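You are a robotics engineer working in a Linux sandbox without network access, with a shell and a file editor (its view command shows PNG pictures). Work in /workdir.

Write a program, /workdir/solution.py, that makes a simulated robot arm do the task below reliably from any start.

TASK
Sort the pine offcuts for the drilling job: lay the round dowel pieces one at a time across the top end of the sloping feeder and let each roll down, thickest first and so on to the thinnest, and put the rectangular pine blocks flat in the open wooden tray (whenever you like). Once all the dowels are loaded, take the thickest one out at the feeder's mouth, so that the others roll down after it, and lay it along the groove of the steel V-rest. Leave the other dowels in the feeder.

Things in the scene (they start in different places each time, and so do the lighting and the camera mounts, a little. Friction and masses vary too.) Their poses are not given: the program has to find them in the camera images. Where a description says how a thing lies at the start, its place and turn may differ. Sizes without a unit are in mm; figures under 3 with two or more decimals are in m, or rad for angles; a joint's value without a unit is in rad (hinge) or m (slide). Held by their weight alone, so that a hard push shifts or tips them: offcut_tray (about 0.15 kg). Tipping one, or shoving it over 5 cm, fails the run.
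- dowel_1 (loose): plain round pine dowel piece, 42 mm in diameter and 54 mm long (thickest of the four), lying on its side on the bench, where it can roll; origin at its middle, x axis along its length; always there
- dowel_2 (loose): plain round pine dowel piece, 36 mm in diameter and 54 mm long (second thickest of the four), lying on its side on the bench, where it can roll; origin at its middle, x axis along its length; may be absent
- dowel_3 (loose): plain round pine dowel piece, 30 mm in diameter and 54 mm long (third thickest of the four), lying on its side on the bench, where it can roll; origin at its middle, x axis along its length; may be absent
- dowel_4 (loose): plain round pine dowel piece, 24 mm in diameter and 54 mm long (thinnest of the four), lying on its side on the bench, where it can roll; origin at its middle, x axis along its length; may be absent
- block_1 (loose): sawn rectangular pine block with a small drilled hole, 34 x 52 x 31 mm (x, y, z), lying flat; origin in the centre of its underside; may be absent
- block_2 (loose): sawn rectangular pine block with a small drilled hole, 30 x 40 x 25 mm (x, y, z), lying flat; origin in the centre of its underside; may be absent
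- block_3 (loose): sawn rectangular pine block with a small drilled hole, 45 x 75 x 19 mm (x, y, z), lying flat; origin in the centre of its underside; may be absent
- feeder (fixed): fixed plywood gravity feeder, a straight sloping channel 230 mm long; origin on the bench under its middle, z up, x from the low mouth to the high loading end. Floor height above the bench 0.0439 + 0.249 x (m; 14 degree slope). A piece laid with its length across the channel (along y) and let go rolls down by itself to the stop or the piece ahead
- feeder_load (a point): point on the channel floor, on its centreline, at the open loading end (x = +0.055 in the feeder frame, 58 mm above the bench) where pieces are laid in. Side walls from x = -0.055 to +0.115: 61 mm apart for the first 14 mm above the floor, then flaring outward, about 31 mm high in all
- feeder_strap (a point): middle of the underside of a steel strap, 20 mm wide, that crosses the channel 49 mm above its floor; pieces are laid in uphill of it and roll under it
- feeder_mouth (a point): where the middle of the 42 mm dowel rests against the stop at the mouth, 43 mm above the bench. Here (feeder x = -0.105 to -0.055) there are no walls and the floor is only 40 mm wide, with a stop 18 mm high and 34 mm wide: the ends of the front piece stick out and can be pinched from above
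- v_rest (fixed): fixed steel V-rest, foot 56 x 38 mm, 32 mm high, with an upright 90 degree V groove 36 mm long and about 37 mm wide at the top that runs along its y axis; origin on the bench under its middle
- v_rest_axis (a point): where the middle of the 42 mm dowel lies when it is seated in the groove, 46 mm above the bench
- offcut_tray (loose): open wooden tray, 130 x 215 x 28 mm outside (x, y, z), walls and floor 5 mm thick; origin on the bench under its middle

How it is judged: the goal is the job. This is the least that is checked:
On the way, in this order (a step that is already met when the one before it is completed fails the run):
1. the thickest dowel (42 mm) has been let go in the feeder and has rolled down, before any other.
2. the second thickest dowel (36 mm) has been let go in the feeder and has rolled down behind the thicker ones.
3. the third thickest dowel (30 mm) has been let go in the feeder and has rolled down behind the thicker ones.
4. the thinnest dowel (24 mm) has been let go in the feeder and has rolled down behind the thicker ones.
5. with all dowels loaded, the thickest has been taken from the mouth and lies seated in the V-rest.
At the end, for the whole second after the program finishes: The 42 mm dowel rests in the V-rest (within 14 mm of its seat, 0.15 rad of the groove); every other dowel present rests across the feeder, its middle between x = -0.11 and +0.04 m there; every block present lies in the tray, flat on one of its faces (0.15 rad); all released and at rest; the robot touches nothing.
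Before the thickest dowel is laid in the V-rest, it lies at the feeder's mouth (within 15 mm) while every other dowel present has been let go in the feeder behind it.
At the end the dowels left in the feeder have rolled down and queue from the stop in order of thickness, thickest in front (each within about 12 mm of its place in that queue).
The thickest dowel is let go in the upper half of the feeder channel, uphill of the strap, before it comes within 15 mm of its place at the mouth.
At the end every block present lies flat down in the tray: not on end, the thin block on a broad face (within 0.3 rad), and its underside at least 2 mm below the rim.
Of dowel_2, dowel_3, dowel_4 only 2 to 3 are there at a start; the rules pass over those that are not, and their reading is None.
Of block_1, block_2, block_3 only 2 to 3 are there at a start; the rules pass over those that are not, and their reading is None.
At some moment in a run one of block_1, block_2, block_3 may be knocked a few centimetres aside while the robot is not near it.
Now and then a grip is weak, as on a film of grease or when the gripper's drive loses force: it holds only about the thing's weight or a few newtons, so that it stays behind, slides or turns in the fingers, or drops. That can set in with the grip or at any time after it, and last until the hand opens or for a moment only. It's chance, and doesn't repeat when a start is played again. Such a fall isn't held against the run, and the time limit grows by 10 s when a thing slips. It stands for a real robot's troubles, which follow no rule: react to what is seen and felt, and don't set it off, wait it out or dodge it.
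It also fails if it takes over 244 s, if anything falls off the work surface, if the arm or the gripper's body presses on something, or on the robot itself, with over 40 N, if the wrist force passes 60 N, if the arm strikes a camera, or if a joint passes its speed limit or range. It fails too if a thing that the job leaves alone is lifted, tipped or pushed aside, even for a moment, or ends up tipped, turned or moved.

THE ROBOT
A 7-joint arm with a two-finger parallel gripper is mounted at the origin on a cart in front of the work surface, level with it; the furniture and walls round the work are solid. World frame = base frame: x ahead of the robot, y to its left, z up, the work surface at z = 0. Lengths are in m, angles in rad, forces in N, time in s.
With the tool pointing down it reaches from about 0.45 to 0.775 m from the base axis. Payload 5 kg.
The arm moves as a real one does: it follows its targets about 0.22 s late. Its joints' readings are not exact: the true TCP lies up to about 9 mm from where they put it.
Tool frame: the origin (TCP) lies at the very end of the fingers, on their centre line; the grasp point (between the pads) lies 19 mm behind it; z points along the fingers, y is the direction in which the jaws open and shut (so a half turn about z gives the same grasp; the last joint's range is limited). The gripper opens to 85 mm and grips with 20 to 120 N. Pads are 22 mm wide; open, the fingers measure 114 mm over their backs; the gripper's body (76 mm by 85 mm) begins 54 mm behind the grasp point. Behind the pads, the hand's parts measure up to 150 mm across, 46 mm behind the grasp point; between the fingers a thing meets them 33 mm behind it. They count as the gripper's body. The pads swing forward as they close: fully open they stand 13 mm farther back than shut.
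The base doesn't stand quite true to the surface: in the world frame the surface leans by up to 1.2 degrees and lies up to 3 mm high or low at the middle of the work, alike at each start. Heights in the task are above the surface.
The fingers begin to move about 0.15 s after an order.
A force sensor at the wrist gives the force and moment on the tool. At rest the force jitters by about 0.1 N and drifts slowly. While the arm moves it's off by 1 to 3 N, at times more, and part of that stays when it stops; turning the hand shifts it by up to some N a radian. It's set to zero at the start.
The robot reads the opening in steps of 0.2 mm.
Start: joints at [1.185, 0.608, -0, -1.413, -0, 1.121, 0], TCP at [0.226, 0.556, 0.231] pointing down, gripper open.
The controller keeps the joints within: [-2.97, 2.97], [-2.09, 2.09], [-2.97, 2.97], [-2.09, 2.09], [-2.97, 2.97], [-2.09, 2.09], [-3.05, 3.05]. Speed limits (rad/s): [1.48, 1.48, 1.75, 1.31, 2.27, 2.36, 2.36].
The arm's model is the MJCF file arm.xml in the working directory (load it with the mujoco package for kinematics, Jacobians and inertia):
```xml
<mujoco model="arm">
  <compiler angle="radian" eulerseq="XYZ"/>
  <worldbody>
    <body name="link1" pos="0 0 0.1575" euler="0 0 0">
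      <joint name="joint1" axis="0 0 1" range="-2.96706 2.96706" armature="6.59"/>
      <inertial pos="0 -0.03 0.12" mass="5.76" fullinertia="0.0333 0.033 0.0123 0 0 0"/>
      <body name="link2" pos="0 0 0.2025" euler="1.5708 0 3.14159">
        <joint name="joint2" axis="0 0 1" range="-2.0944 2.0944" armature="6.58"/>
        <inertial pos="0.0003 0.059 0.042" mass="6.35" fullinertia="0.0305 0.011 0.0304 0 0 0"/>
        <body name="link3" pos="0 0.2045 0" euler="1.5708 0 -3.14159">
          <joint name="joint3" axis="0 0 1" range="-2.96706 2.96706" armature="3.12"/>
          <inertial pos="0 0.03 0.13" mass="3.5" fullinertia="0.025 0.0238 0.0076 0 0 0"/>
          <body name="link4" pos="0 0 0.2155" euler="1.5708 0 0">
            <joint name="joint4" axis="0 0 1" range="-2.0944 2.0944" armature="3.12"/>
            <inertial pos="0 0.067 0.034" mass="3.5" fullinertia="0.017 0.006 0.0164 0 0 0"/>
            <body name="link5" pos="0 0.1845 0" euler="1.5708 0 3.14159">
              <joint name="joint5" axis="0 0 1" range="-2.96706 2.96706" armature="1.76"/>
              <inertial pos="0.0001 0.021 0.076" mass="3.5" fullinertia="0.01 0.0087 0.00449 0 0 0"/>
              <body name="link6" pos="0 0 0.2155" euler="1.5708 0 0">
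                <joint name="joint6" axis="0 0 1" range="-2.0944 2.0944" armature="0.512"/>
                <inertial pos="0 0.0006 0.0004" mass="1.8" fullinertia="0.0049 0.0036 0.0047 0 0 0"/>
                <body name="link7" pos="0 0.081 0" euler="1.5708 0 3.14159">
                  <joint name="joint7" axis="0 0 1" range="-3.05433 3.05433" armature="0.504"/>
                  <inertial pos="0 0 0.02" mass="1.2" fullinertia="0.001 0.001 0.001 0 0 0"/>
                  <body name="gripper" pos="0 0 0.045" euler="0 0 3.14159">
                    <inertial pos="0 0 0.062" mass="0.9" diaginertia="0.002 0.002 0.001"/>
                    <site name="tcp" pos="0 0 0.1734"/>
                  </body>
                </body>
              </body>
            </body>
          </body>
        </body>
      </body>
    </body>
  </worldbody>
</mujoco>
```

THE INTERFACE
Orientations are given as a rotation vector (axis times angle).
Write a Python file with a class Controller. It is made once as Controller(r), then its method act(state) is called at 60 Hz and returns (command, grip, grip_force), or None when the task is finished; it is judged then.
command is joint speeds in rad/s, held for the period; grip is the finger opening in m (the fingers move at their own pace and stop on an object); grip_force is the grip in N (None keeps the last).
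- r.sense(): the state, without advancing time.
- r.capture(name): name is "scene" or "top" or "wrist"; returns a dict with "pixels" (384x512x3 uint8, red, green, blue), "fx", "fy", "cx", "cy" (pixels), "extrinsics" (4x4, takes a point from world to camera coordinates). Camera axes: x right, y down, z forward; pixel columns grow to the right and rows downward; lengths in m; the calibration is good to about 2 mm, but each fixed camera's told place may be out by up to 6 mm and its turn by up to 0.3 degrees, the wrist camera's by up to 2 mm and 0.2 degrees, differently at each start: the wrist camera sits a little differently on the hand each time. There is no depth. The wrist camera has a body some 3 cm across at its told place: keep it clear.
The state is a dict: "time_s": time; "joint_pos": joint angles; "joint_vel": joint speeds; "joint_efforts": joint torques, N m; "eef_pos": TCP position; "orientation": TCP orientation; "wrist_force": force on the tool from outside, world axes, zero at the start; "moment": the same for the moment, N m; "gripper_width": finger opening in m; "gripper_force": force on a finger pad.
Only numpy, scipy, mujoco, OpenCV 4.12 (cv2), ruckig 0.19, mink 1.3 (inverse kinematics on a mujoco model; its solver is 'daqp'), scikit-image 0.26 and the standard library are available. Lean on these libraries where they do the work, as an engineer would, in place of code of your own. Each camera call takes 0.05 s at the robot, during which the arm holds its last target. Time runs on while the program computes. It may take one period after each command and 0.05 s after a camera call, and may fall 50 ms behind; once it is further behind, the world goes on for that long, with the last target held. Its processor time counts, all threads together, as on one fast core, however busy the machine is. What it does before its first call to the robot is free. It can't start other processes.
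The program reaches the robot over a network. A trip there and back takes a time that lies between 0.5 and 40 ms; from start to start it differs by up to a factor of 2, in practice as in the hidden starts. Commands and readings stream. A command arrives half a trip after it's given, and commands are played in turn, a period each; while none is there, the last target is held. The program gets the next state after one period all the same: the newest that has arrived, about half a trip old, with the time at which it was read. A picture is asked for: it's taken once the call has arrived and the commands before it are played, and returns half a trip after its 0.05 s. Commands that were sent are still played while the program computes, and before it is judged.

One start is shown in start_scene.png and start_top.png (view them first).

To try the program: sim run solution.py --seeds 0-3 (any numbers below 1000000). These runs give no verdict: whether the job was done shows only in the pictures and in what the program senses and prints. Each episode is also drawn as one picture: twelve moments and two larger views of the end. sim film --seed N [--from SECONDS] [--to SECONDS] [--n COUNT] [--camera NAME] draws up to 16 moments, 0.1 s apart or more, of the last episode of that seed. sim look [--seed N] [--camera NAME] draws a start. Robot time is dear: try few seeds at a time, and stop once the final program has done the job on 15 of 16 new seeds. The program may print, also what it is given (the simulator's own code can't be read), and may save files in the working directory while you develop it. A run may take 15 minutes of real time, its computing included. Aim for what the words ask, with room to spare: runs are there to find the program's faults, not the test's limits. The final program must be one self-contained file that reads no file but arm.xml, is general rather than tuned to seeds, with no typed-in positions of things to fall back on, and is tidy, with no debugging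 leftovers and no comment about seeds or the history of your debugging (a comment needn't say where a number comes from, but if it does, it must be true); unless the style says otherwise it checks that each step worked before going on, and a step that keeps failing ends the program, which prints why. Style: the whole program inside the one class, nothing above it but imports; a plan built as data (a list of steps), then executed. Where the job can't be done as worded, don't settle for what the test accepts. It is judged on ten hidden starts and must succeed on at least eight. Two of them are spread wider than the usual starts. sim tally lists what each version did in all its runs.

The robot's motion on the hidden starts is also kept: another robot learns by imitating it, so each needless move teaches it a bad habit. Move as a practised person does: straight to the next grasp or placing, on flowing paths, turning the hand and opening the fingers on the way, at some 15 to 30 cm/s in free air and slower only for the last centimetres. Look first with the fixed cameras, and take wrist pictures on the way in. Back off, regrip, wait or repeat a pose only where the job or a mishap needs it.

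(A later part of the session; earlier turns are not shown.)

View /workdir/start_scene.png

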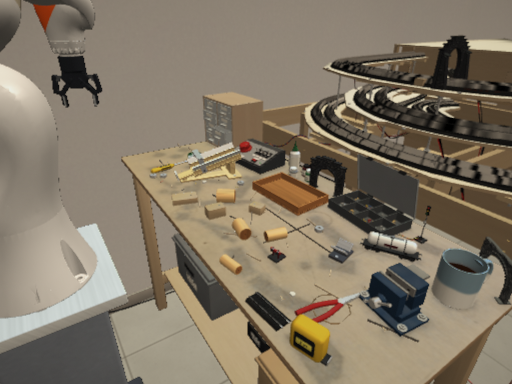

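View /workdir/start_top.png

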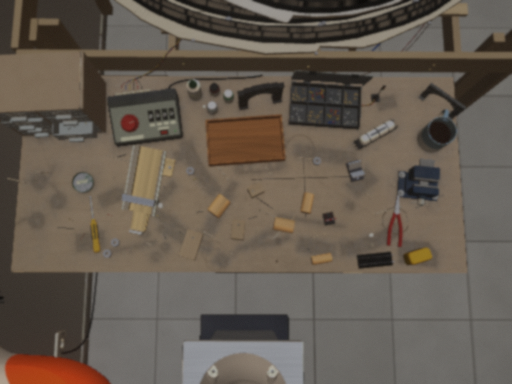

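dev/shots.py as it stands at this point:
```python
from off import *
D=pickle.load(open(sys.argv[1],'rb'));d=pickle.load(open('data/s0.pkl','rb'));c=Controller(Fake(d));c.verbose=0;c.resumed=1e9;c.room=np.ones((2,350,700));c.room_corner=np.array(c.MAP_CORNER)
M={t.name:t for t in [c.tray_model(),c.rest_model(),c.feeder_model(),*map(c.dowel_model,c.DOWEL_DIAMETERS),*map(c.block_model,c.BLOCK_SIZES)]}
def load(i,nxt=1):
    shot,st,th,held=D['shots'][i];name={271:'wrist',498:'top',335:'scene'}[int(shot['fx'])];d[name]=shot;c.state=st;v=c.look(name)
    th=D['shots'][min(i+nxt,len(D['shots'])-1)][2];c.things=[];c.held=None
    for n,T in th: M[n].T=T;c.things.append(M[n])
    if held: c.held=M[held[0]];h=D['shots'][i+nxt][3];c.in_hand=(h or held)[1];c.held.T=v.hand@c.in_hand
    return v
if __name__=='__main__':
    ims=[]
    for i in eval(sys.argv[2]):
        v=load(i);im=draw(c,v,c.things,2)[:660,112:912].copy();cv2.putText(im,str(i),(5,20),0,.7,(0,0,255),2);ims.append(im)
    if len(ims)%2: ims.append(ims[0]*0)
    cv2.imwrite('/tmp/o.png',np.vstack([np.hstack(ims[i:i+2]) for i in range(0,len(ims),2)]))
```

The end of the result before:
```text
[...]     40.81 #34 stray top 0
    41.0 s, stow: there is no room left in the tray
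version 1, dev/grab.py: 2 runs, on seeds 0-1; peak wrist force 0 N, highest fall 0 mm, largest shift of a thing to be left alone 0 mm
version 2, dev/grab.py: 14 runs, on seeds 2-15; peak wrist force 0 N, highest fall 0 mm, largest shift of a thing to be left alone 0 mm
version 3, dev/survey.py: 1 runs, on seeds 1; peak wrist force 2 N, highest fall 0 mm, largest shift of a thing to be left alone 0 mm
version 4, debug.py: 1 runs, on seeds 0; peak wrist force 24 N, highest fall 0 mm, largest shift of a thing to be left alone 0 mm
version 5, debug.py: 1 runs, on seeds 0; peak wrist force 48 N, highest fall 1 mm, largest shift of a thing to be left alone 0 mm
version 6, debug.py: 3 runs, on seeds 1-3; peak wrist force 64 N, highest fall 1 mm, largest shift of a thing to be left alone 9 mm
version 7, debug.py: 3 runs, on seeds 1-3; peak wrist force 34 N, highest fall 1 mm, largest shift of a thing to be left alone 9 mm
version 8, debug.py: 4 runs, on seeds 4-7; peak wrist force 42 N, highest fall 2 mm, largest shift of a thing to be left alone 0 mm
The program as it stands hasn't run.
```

```bash
cd /workdir && grep -E "^seed|shift|alone" /tmp/out_1-3.txt /tmp/out_4-7.txt; grep -E " (sight|stow|step|stray|followed|descend)|s, " /tmp/out_4-7.txt | sed -n '/34.67/,$p' | tail -60 | head -30; ls data; ls *.png; export OMP_NUM_THREADS=1; python dev/shots.py data/r7.pkl 26,27,19,20
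```

View /tmp/o.png

```text
/tmp/out_1-3.txt:seed 1: ran (59.32 s, 0.91 s of it while the program computed)
/tmp/out_1-3.txt:    0.05 #1 grasp {'axis': 1.0, 'turn': -1.571, 'roll': 0.0, 'pitch': 0.0, 'shift': 0.0, 'width': 0.042, 'opening': 0.064} 0.0434
/tmp/out_1-3.txt:    2.52 #2 grasp {'axis': 1.0, 'turn': -1.571, 'roll': 0.0, 'pitch': 0.0, 'shift': 0.0, 'width': 0.042, 'opening': 0.064} 0.0431
/tmp/out_1-3.txt:    7.33 #5 grasp {'axis': 1.0, 'turn': -1.571, 'roll': 0.0, 'pitch': 0.0, 'shift': 0.0, 'width': 0.036, 'opening': 0.058} 0.0329
/tmp/out_1-3.txt:    8.70 #7 grasp {'axis': 1.0, 'turn': -1.571, 'roll': 0.0, 'pitch': 0.0, 'shift': 0.0, 'width': 0.036, 'opening': 0.058} 0.0323
/tmp/out_1-3.txt:    13.88 #10 grasp {'axis': 1.0, 'turn': -1.571, 'roll': 0.0, 'pitch': 0.0, 'shift': 0.0, 'width': 0.03, 'opening': 0.052} 0.0469
/tmp/out_1-3.txt:    15.98 #12 grasp {'axis': 1.0, 'turn': -1.571, 'roll': 0.0, 'pitch': 0.0, 'shift': 0.0, 'width': 0.03, 'opening': 0.052} 0.0469
/tmp/out_1-3.txt:    17.00 #13 grasp {'axis': 1.0, 'turn': -1.571, 'roll': 0.0, 'pitch': 0.0, 'shift': 0.0, 'width': 0.03, 'opening': 0.052} 0.0465
/tmp/out_1-3.txt:    21.88 #16 grasp {'axis': 0.0, 'turn': -1.571, 'roll': 0.0, 'pitch': -0.45, 'shift': 0.0, 'width': 0.054, 'opening': 0.076} 0.0187
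/tmp/out_1-3.txt:    23.33 #18 grasp {'axis': 0.0, 'turn': -1.571, 'roll': 0.0, 'pitch': -0.45, 'shift': 0.0, 'width': 0.054, 'opening': 0.076} 0.0192
/tmp/out_1-3.txt:    28.32 #21 grasp {'axis': 1.0, 'turn': 1.571, 'roll': 0.0, 'pitch': 0.0, 'shift': 0.0, 'width': 0.024, 'opening': 0.046} 0.0164
/tmp/out_1-3.txt:    28.74 #22 grasp {'axis': 1.0, 'turn': 1.571, 'roll': 0.0, 'pitch': 0.0, 'shift': 0.0, 'width': 0.024, 'opening': 0.046} 0.0166
/tmp/out_1-3.txt:    34.59 #25 grasp {'axis': 0.0, 'turn': 1.571, 'roll': 0.0, 'pitch': 0.0, 'shift': 0.0, 'width': 0.03, 'opening': 0.052} 0.0201
/tmp/out_1-3.txt:    36.66 #27 grasp {'axis': 0.0, 'turn': 1.571, 'roll': 0.0, 'pitch': 0.0, 'shift': 0.0, 'width': 0.03, 'opening': 0.052} 0.0178
/tmp/out_1-3.txt:    41.31 #30 grasp {'axis': 0.0, 'turn': 1.571, 'roll': 0.0, 'pitch': 0.0, 'shift': 0.0, 'width': 0.045, 'opening': 0.067} 0.016
/tmp/out_1-3.txt:    43.04 #32 grasp {'axis': 1.0, 'turn': -1.571, 'roll': 0.0, 'pitch': 0.0, 'shift': 0.0, 'width': 0.075, 'opening': 0.085} 0.0228
/tmp/out_1-3.txt:    49.03 #37 grasp {'axis': 0.0, 'turn': -1.571, 'roll': 0.0, 'pitch': 0.0, 'shift': 0.0, 'width': 0.054, 'opening': 0.076} 0.011
/tmp/out_1-3.txt:    50.83 #39 grasp {'axis': 0.0, 'turn': -1.571, 'roll': 0.0, 'pitch': 0.0, 'shift': 0.0, 'width': 0.054, 'opening': 0.076} 0.0107
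/tmp/out_1-3.txt:seed 2: ran (60.28 s, 1.3 s of it while the program computed)
/tmp/out_1-3.txt:    0.05 #1 grasp {'axis': 1.0, 'turn': -1.571, 'roll': 0.0, 'pitch': 0.0, 'shift': 0.0, 'width': 0.042, 'opening': 0.064} 0.0072
/tmp/out_1-3.txt:    3.99 #2 grasp {'axis': 1.0, 'turn': -1.571, 'roll': 0.0, 'pitch': 0.0, 'shift': 0.0, 'width': 0.042, 'opening': 0.064} 0.0072
/tmp/out_1-3.txt:    9.01 #5 grasp {'axis': 1.0, 'turn': -1.571, 'roll': 0.0, 'pitch': 0.0, 'shift': 0.0, 'width': 0.036, 'opening': 0.058} 0.0113
/tmp/out_1-3.txt:    11.03 #7 grasp {'axis': 1.0, 'turn': -1.571, 'roll': 0.0, 'pitch': 0.0, 'shift': 0.0, 'width': 0.036, 'opening': 0.058} 0.0114
/tmp/out_1-3.txt:    16.30 #10 grasp {'axis': 1.0, 'turn': -1.571, 'roll': 0.0, 'pitch': 0.0, 'shift': 0.0, 'width': 0.024, 'opening': 0.046} 0.0411
/tmp/out_1-3.txt:    18.70 #12 grasp {'axis': 1.0, 'turn': -1.571, 'roll': 0.0, 'pitch': 0.0, 'shift': 0.0, 'width': 0.024, 'opening': 0.046} 0.0417
/tmp/out_1-3.txt:    24.32 #15 grasp {'axis': 0.0, 'turn': 1.571, 'roll': 0.0, 'pitch': 0.0, 'shift': 0.0, 'width': 0.045, 'opening': 0.067} 0.0146
/tmp/out_1-3.txt:    25.57 #17 grasp {'axis': 0.0, 'turn': 1.571, 'roll': 0.0, 'pitch': 0.0, 'shift': 0.0, 'width': 0.045, 'opening': 0.067} 0.0081
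/tmp/out_1-3.txt:    28.53 #19 grasp {'axis': 0.0, 'turn': 1.571, 'roll': 0.0, 'pitch': 0.0, 'shift': 0.0, 'width': 0.045, 'opening': 0.067} 0.0098
/tmp/out_1-3.txt:    28.68 #20 grasp {'axis': 0.0, 'turn': 1.571, 'roll': 0.0, 'pitch': 0.0, 'shift': 0.0, 'width': 0.045, 'opening': 0.067} 0.0097
/tmp/out_1-3.txt:    34.26 #23 grasp {'axis': 1.0, 'turn': -1.571, 'roll': 0.0, 'pitch': 0.0, 'shift': 0.0, 'width': 0.04, 'opening': 0.062} 0.0089
/tmp/out_1-3.txt:    35.51 #25 grasp {'axis': 1.0, 'turn': -1.571, 'roll': 0.0, 'pitch': 0.0, 'shift': 0.0, 'width': 0.04, 'opening': 0.062} 0.0093
/tmp/out_1-3.txt:    40.24 #30 grasp {'axis': 0.0, 'turn': 1.571, 'roll': 0.0, 'pitch': 0.0, 'shift': 0.0, 'width': 0.034, 'opening': 0.056} 0.0186
/tmp/out_1-3.txt:    41.73 #32 grasp {'axis': 0.0, 'turn': 1.571, 'roll': 0.0, 'pitch': 0.0, 'shift': 0.0, 'width': 0.034, 'opening': 0.056} 0.0179
/tmp/out_1-3.txt:    46.76 #37 grasp {'axis': 0.0, 'turn': 1.571, 'roll': 0.0, 'pitch': 0.0, 'shift': 0.0, 'width': 0.054, 'opening': 0.076} 0.006
/tmp/out_1-3.txt:    48.61 #39 grasp {'axis': 0.0, 'turn': 1.571, 'roll': 0.0, 'pitch': 0.0, 'shift': 0.0, 'width': 0.054, 'opening': 0.076} 0.0056
/tmp/out_1-3.txt:    51.60 #41 grasp {'axis': 0.0, 'turn': 1.571, 'roll': 0.0, 'pitch': 0.0, 'shift': 0.0, 'width': 0.054, 'opening': 0.076} 0.0056
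/tmp/out_1-3.txt:    52.09 #42 grasp {'axis': 0.0, 'turn': 1.571, 'roll': 0.0, 'pitch': 0.0, 'shift': 0.0, 'width': 0.054, 'opening': 0.076} 0.0056
/tmp/out_1-3.txt:seed 3: ran (56.72 s, 4.04 s of it while the program computed)
/tmp/out_1-3.txt:    0.05 #1 grasp {'axis': 1.0, 'turn': -1.571, 'roll': 0.0, 'pitch': 0.0, 'shift': 0.0, 'width': 0.042, 'opening': 0.064} 0.016
/tmp/out_1-3.txt:    4.03 #2 grasp {'axis': 1.0, 'turn': -1.571, 'roll': 0.0, 'pitch': 0.0, 'shift': 0.0, 'width': 0.042, 'opening': 0.064} 0.0168
/tmp/out_1-3.txt:    9.15 #5 grasp {'axis': 1.0, 'turn': -1.571, 'roll': 0.0, 'pitch': 0.0, 'shift': 0.0, 'width': 0.03, 'opening': 0.052} 0.0268
/tmp/out_1-3.txt:    11.14 #7 grasp {'axis': 1.0, 'turn': -1.571, 'roll': 0.0, 'pitch': 0.0, 'shift': 0.0, 'width': 0.03, 'opening': 0.052} 0.0264
/tmp/out_1-3.txt:    16.38 #10 grasp {'axis': 1.0, 'turn': -1.571, 'roll': 0.0, 'pitch': 0.0, 'shift': 0.0, 'width': 0.024, 'opening': 0.046} 0.0257
/tmp/out_1-3.txt:    17.73 #12 grasp {'axis': 1.0, 'turn': -1.571, 'roll': 0.0, 'pitch': 0.0, 'shift': 0.0, 'width': 0.024, 'opening': 0.046} 0.0219
/tmp/out_1-3.txt:    22.57 #15 grasp {'axis': 0.0, 'turn': 1.571, 'roll': 0.0, 'pitch': 0.0, 'shift': 0.0, 'width': 0.03, 'opening': 0.052} 0.0254
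/tmp/out_1-3.txt:    24.56 #17 grasp {'axis': 0.0, 'turn': 1.571, 'roll': 0.0, 'pitch': 0.0, 'shift': 0.0, 'width': 0.03, 'opening': 0.052} 0.0285
/tmp/out_1-3.txt:    29.01 #20 grasp {'axis': 0.0, 'turn': 1.571, 'roll': 0.0, 'pitch': 0.0, 'shift': 0.0, 'width': 0.034, 'opening': 0.056} 0.011
/tmp/out_1-3.txt:    30.62 #22 grasp {'axis': 0.0, 'turn': 1.571, 'roll': 0.0, 'pitch': 0.0, 'shift': 0.0, 'width': 0.034, 'opening': 0.056} 0.0069
/tmp/out_1-3.txt:    36.22 #27 grasp {'axis': 0.0, 'turn': 1.571, 'roll': 0.0, 'pitch': 0.0, 'shift': 0.0, 'width': 0.054, 'opening': 0.076} 0.0131
/tmp/out_1-3.txt:    37.55 #29 grasp {'axis': 0.0, 'turn': 1.571, 'roll': 0.0, 'pitch': 0.0, 'shift': 0.0, 'width': 0.054, 'opening': 0.076} 0.0121
/tmp/out_1-3.txt:    44.62 #35 grasp {'axis': 0.0, 'turn': 1.571, 'roll': 0.0, 'pitch': 0.0, 'shift': 0.014, 'width': 0.045, 'opening': 0.067} 0.006
/tmp/out_1-3.txt:    47.69 #39 grasp {'axis': 0.0, 'turn': 1.571, 'roll': 0.0, 'pitch': 0.0, 'shift': 0.014, 'width': 0.045, 'opening': 0.067} 0.006
/tmp/out_1-3.txt:    50.53 #43 grasp {'axis': 0.0, 'turn': 1.571, 'roll': 0.0, 'pitch': 0.0, 'shift': 0.014, 'width': 0.045, 'opening': 0.067} 0.006
/tmp/out_1-3.txt:    53.27 #47 grasp {'axis': 0.0, 'turn': 1.571, 'roll': 0.0, 'pitch': 0.0, 'shift': 0.014, 'width': 0.045, 'opening': 0.067} 0.006
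/tmp/out_1-3.txt:seed 1 drawn, picture: /workdir/pics/film_25_1.png
/tmp/out_1-3.txt:seed 2 drawn, picture: /workdir/pics/film_25_2.png
/tmp/out_1-3.txt:seed 3 drawn, picture: /workdir/pics/film_25_3.png
/tmp/out_4-7.txt:seed 4: ran (49.57 s, 1.57 s of it while the program computed)
/tmp/out_4-7.txt:    0.05 #1 grasp {'axis': 1.0, 'turn': -1.571, 'roll': 0.0, 'pitch': 0.0, 'shift': 0.0, 'width': 0.042, 'opening': 0.064} 0.0139
/tmp/out_4-7.txt:    4.57 #2 grasp {'axis': 1.0, 'turn': -1.571, 'roll': 0.0, 'pitch': 0.0, 'shift': 0.0, 'width': 0.042, 'opening': 0.064} 0.0137
/tmp/out_4-7.txt:    10.43 #5 grasp {'axis': 1.0, 'turn': 1.571, 'roll': 0.0, 'pitch': 0.0, 'shift': 0.0, 'width': 0.036, 'opening': 0.058} 0.0472
/tmp/out_4-7.txt:    11.86 #7 grasp {'axis': 1.0, 'turn': 1.571, 'roll': 0.0, 'pitch': 0.0, 'shift': 0.0, 'width': 0.036, 'opening': 0.058} 0.0469
/tmp/out_4-7.txt:    17.09 #10 grasp {'axis': 1.0, 'turn': -1.571, 'roll': 0.0, 'pitch': 0.0, 'shift': 0.0, 'width': 0.024, 'opening': 0.046} 0.027
/tmp/out_4-7.txt:    19.66 #12 grasp {'axis': 1.0, 'turn': -1.571, 'roll': 0.0, 'pitch': 0.0, 'shift': 0.0, 'width': 0.024, 'opening': 0.046} 0.0264
/tmp/out_4-7.txt:    25.59 #15 grasp {'axis': 0.0, 'turn': 1.571, 'roll': 0.0, 'pitch': 0.0, 'shift': 0.0, 'width': 0.034, 'opening': 0.056} 0.0391
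/tmp/out_4-7.txt:    27.39 #17 grasp {'axis': 0.0, 'turn': 1.571, 'roll': 0.0, 'pitch': 0.0, 'shift': 0.0, 'width': 0.034, 'opening': 0.056} 0.0401
/tmp/out_4-7.txt:    31.88 #20 grasp {'axis': 0.0, 'turn': 1.571, 'roll': 0.0, 'pitch': 0.0, 'shift': 0.0, 'width': 0.03, 'opening': 0.052} 0.0474
/tmp/out_4-7.txt:    33.50 #22 grasp {'axis': 0.0, 'turn': 1.571, 'roll': 0.0, 'pitch': 0.0, 'shift': 0.0, 'width': 0.03, 'opening': 0.052} 0.0379
/tmp/out_4-7.txt:    39.01 #27 grasp {'axis': 0.0, 'turn': -1.571, 'roll': 0.0, 'pitch': 0.0, 'shift': 0.0, 'width': 0.054, 'opening': 0.076} 0.0128
/tmp/out_4-7.txt:    41.02 #29 grasp {'axis': 0.0, 'turn': -1.571, 'roll': 0.0, 'pitch': 0.0, 'shift': 0.0, 'width': 0.054, 'opening': 0.076} 0.0141
/tmp/out_4-7.txt:seed 5: ran (41.8 s, 1.12 s of it while the program computed)
/tmp/out_4-7.txt:    0.05 #1 grasp {'axis': 1.0, 'turn': -1.571, 'roll': -0.12, 'pitch': 0.0, 'shift': 0.0, 'width': 0.042, 'opening': 0.064} 0.0093
/tmp/out_4-7.txt:    3.64 #2 grasp {'axis': 1.0, 'turn': -1.571, 'roll': -0.12, 'pitch': 0.0, 'shift': 0.0, 'width': 0.042, 'opening': 0.064} 0.0121
/tmp/out_4-7.txt:    8.66 #5 grasp {'axis': 1.0, 'turn': -1.571, 'roll': 0.0, 'pitch': 0.0, 'shift': 0.0, 'width': 0.03, 'opening': 0.052} 0.032
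/tmp/out_4-7.txt:    9.95 #7 grasp {'axis': 1.0, 'turn': -1.571, 'roll': 0.0, 'pitch': 0.0, 'shift': 0.0, 'width': 0.03, 'opening': 0.052} 0.032
/tmp/out_4-7.txt:    14.93 #10 grasp {'axis': 1.0, 'turn': 1.571, 'roll': 0.0, 'pitch': 0.0, 'shift': 0.0, 'width': 0.024, 'opening': 0.046} 0.0418
/tmp/out_4-7.txt:    17.47 #12 grasp {'axis': 1.0, 'turn': 1.571, 'roll': 0.0, 'pitch': 0.0, 'shift': 0.0, 'width': 0.024, 'opening': 0.046} 0.0438
/tmp/out_4-7.txt:    23.38 #15 grasp {'axis': 0.0, 'turn': 1.571, 'roll': 0.0, 'pitch': 0.0, 'shift': 0.0, 'width': 0.045, 'opening': 0.067} 0.0246
/tmp/out_4-7.txt:    24.97 #17 grasp {'axis': 0.0, 'turn': 1.571, 'roll': 0.0, 'pitch': 0.0, 'shift': 0.0, 'width': 0.045, 'opening': 0.067} 0.0234
/tmp/out_4-7.txt:    29.38 #20 grasp {'axis': 0.0, 'turn': 1.571, 'roll': 0.0, 'pitch': 0.0, 'shift': 0.0, 'width': 0.034, 'opening': 0.056} 0.0628
/tmp/out_4-7.txt:    30.84 #22 grasp {'axis': 0.0, 'turn': 1.571, 'roll': 0.0, 'pitch': 0.0, 'shift': 0.0, 'width': 0.034, 'opening': 0.056} 0.0601
/tmp/out_4-7.txt:    36.08 #27 grasp {'axis': 0.0, 'turn': 1.571, 'roll': 0.0, 'pitch': 0.0, 'shift': 0.0, 'width': 0.03, 'opening': 0.052} 0.0102
/tmp/out_4-7.txt:    37.09 #29 grasp {'axis': 0.0, 'turn': 1.571, 'roll': 0.0, 'pitch': 0.0, 'shift': 0.0, 'width': 0.03, 'opening': 0.052} 0.0091
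/tmp/out_4-7.txt:seed 6: ran (55.91 s, 1.32 s of it while the program computed)
/tmp/out_4-7.txt:    0.05 #1 grasp {'axis': 1.0, 'turn': 1.571, 'roll': 0.0, 'pitch': 0.0, 'shift': 0.0, 'width': 0.042, 'opening': 0.064} 0.0375
/tmp/out_4-7.txt:    4.43 #2 grasp {'axis': 1.0, 'turn': 1.571, 'roll': 0.0, 'pitch': 0.0, 'shift': 0.0, 'width': 0.042, 'opening': 0.064} 0.0379
/tmp/out_4-7.txt:    10.47 #5 grasp {'axis': 1.0, 'turn': 1.571, 'roll': 0.0, 'pitch': 0.0, 'shift': 0.0, 'width': 0.036, 'opening': 0.058} 0.0254
/tmp/out_4-7.txt:    12.22 #7 grasp {'axis': 1.0, 'turn': 1.571, 'roll': 0.0, 'pitch': 0.0, 'shift': 0.0, 'width': 0.036, 'opening': 0.058} 0.0251
/tmp/out_4-7.txt:    17.66 #10 grasp {'axis': 1.0, 'turn': -1.571, 'roll': 0.0, 'pitch': 0.0, 'shift': 0.0, 'width': 0.03, 'opening': 0.052} 0.01
/tmp/out_4-7.txt:    19.31 #12 grasp {'axis': 1.0, 'turn': -1.571, 'roll': 0.0, 'pitch': 0.0, 'shift': 0.0, 'width': 0.03, 'opening': 0.052} 0.0095
/tmp/out_4-7.txt:    24.34 #15 grasp {'axis': 1.0, 'turn': -1.571, 'roll': 0.0, 'pitch': 0.0, 'shift': -0.01, 'width': 0.024, 'opening': 0.046} 0.0144
/tmp/out_4-7.txt:    25.29 #17 grasp {'axis': 1.0, 'turn': -1.571, 'roll': 0.0, 'pitch': 0.0, 'shift': -0.01, 'width': 0.024, 'opening': 0.046} 0.0127
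/tmp/out_4-7.txt:    29.93 #20 grasp {'axis': 0.0, 'turn': 1.571, 'roll': 0.0, 'pitch': 0.0, 'shift': 0.0, 'width': 0.034, 'opening': 0.056} 0.0276
/tmp/out_4-7.txt:    31.15 #22 grasp {'axis': 1.0, 'turn': -1.571, 'roll': 0.0, 'pitch': 0.0, 'shift': 0.0, 'width': 0.052, 'opening': 0.074} 0.0067
/tmp/out_4-7.txt:    37.97 #25 grasp {'axis': 1.0, 'turn': -1.571, 'roll': 0.0, 'pitch': 0.0, 'shift': 0.0, 'width': 0.04, 'opening': 0.062} 0.086
/tmp/out_4-7.txt:    39.90 #27 grasp {'axis': 1.0, 'turn': -1.571, 'roll': 0.0, 'pitch': 0.0, 'shift': 0.0, 'width': 0.04, 'opening': 0.062} 0.0804
/tmp/out_4-7.txt:    45.43 #32 grasp {'axis': 0.0, 'turn': 1.571, 'roll': 0.0, 'pitch': 0.0, 'shift': 0.0, 'width': 0.054, 'opening': 0.076} 0.0132
/tmp/out_4-7.txt:    46.91 #34 grasp {'axis': 0.0, 'turn': 1.571, 'roll': 0.0, 'pitch': 0.0, 'shift': 0.0, 'width': 0.054, 'opening': 0.076} 0.0126
/tmp/out_4-7.txt:seed 7: ran (46.99 s, 1.67 s of it while the program computed)
/tmp/out_4-7.txt:    0.05 #1 grasp {'axis': 1.0, 'turn': -1.571, 'roll': 0.0, 'pitch': 0.0, 'shift': 0.0, 'width': 0.042, 'opening': 0.064} 0.0285
/tmp/out_4-7.txt:    3.63 #2 grasp {'axis': 1.0, 'turn': -1.571, 'roll': 0.0, 'pitch': 0.0, 'shift': 0.0, 'width': 0.042, 'opening': 0.064} 0.0287
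/tmp/out_4-7.txt:    8.73 #5 grasp {'axis': 1.0, 'turn': -1.571, 'roll': 0.0, 'pitch': 0.0, 'shift': 0.0, 'width': 0.036, 'opening': 0.058} 0.0433
/tmp/out_4-7.txt:    11.22 #7 grasp {'axis': 1.0, 'turn': -1.571, 'roll': 0.0, 'pitch': 0.0, 'shift': 0.0, 'width': 0.036, 'opening': 0.058} 0.0432
/tmp/out_4-7.txt:    17.16 #10 grasp {'axis': 1.0, 'turn': -1.571, 'roll': 0.0, 'pitch': 0.0, 'shift': 0.0, 'width': 0.03, 'opening': 0.052} 0.0731
/tmp/out_4-7.txt:    18.71 #12 grasp {'axis': 1.0, 'turn': -1.571, 'roll': 0.0, 'pitch': 0.0, 'shift': 0.0, 'width': 0.03, 'opening': 0.052} 0.0729
/tmp/out_4-7.txt:    23.59 #15 grasp {'axis': 0.0, 'turn': 1.571, 'roll': 0.0, 'pitch': 0.0, 'shift': 0.0, 'width': 0.045, 'opening': 0.067} 0.074
/tmp/out_4-7.txt:    25.49 #17 grasp {'axis': 0.0, 'turn': 1.571, 'roll': 0.0, 'pitch': 0.0, 'shift': 0.0, 'width': 0.045, 'opening': 0.067} 0.0727
/tmp/out_4-7.txt:    30.52 #20 grasp {'axis': 0.0, 'turn': 1.571, 'roll': 0.0, 'pitch': 0.0, 'shift': 0.0, 'width': 0.034, 'opening': 0.056} 0.0164
/tmp/out_4-7.txt:    31.98 #22 grasp {'axis': 0.0, 'turn': 1.571, 'roll': 0.0, 'pitch': 0.0, 'shift': 0.0, 'width': 0.034, 'opening': 0.056} 0.0054
/tmp/out_4-7.txt:    36.93 #27 grasp {'axis': 0.0, 'turn': -1.571, 'roll': 0.0, 'pitch': 0.0, 'shift': 0.0, 'width': 0.03, 'opening': 0.052} 0.023
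/tmp/out_4-7.txt:    38.62 #29 grasp {'axis': 0.0, 'turn': -1.571, 'roll': 0.0, 'pitch': 0.0, 'shift': 0.0, 'width': 0.03, 'opening': 0.052} 0.0166
/tmp/out_4-7.txt:    41.92 #37 grasp {'axis': 0.0, 'turn': -1.571, 'roll': 0.0, 'pitch': 0.0, 'shift': 0.0, 'width': 0.03, 'opening': 0.052} 0.0183
/tmp/out_4-7.txt:    42.35 #38 grasp {'axis': 0.0, 'turn': -1.571, 'roll': 0.0, 'pitch': 0.0, 'shift': 0.0, 'width': 0.03, 'opening': 0.052} 0.0174
/tmp/out_4-7.txt:seed 4 drawn, picture: /workdir/pics/film_29_4.png
/tmp/out_4-7.txt:seed 5 drawn, picture: /workdir/pics/film_29_5.png
/tmp/out_4-7.txt:seed 6 drawn, picture: /workdir/pics/film_29_6.png
/tmp/out_4-7.txt:seed 7 drawn, picture: /workdir/pics/film_29_7.png
    34.67 #26 sight tray 0.5088 [-1.963 -5.355 -2.875] [ 0.689 -0.042  0.   ] 3.0804
    34.67 #26 stray wrist 0
    35.05 #27 sight tray 0.7036 [ 0.544 -5.839  3.049] [ 0.689 -0.048  0.003] 3.0807
    35.05 #27 stray wrist 0
    36.47 #27 descend -1.1287 4.7416
    36.93 #27 step stow 40 mm block
    37.30 #28 sight 52 mm block 0.8509 [ 0.937 -0.325  0.906] [ 0.668 -0.006  0.023] -1.6298
    37.95 #29 sight 40 mm block 0.1527 [-11.961 -10.031   0.419] [ 0.57  -0.219  0.015] 0.8242
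    39.39 #30 sight 40 mm block 0.7034 [ 1.199  1.814 -0.678] [ 0.53  -0.247  0.011] 0.8282
    40.12 #30 descend 1.4731 -0.2808
    40.51 #32 stray scene 0
    40.51 #32 stray top 9
    40.67 #32 followed 75 mm block 0.7522 [ 0.691 -0.072  0.018]
    40.8 s, stow: there is no room left in the tray
    40.81 #32 step stow 40 mm block
    40.81 #34 stray scene 0
    40.81 #34 stray top 0
    41.0 s, stow: there is no room left in the tray
    41.02 #34 step stow 40 mm block
    41.02 #36 stray scene 0
    41.02 #36 stray top 1
    41.2 s, stow: the 40 mm block slipped out
    41.19 #36 step stow 40 mm block
    42.35 #38 sight 40 mm block 0.6587 [-0.034  0.475 -2.198] [ 0.531 -0.247  0.011] 0.8329
    43.02 #39 sight 40 mm block 0.6575 [-0.217  0.673 -0.838] [ 0.531 -0.246  0.01 ] 0.8344
    43.75 #39 descend 1.4595 1.0027
    44.13 #41 stray scene 0
    44.13 #41 stray top 0
    44.4 s, stow: there is no room left in the tray
    44.41 #41 step stow 40 mm block
r0a.pkl
r1.pkl
r2.pkl
r3.pkl
r4.pkl
r5.pkl
r6.pkl
r7.pkl
s0.pkl
s1.pkl
s10.pkl
s11.pkl
s12.pkl
s13.pkl
s14.pkl
s15.pkl
s2.pkl
s3.pkl
s4.pkl
s5.pkl
s6.pkl
s7.pkl
s8.pkl
s9.pkl
v1.pkl
start_scene.png
start_top.png
```

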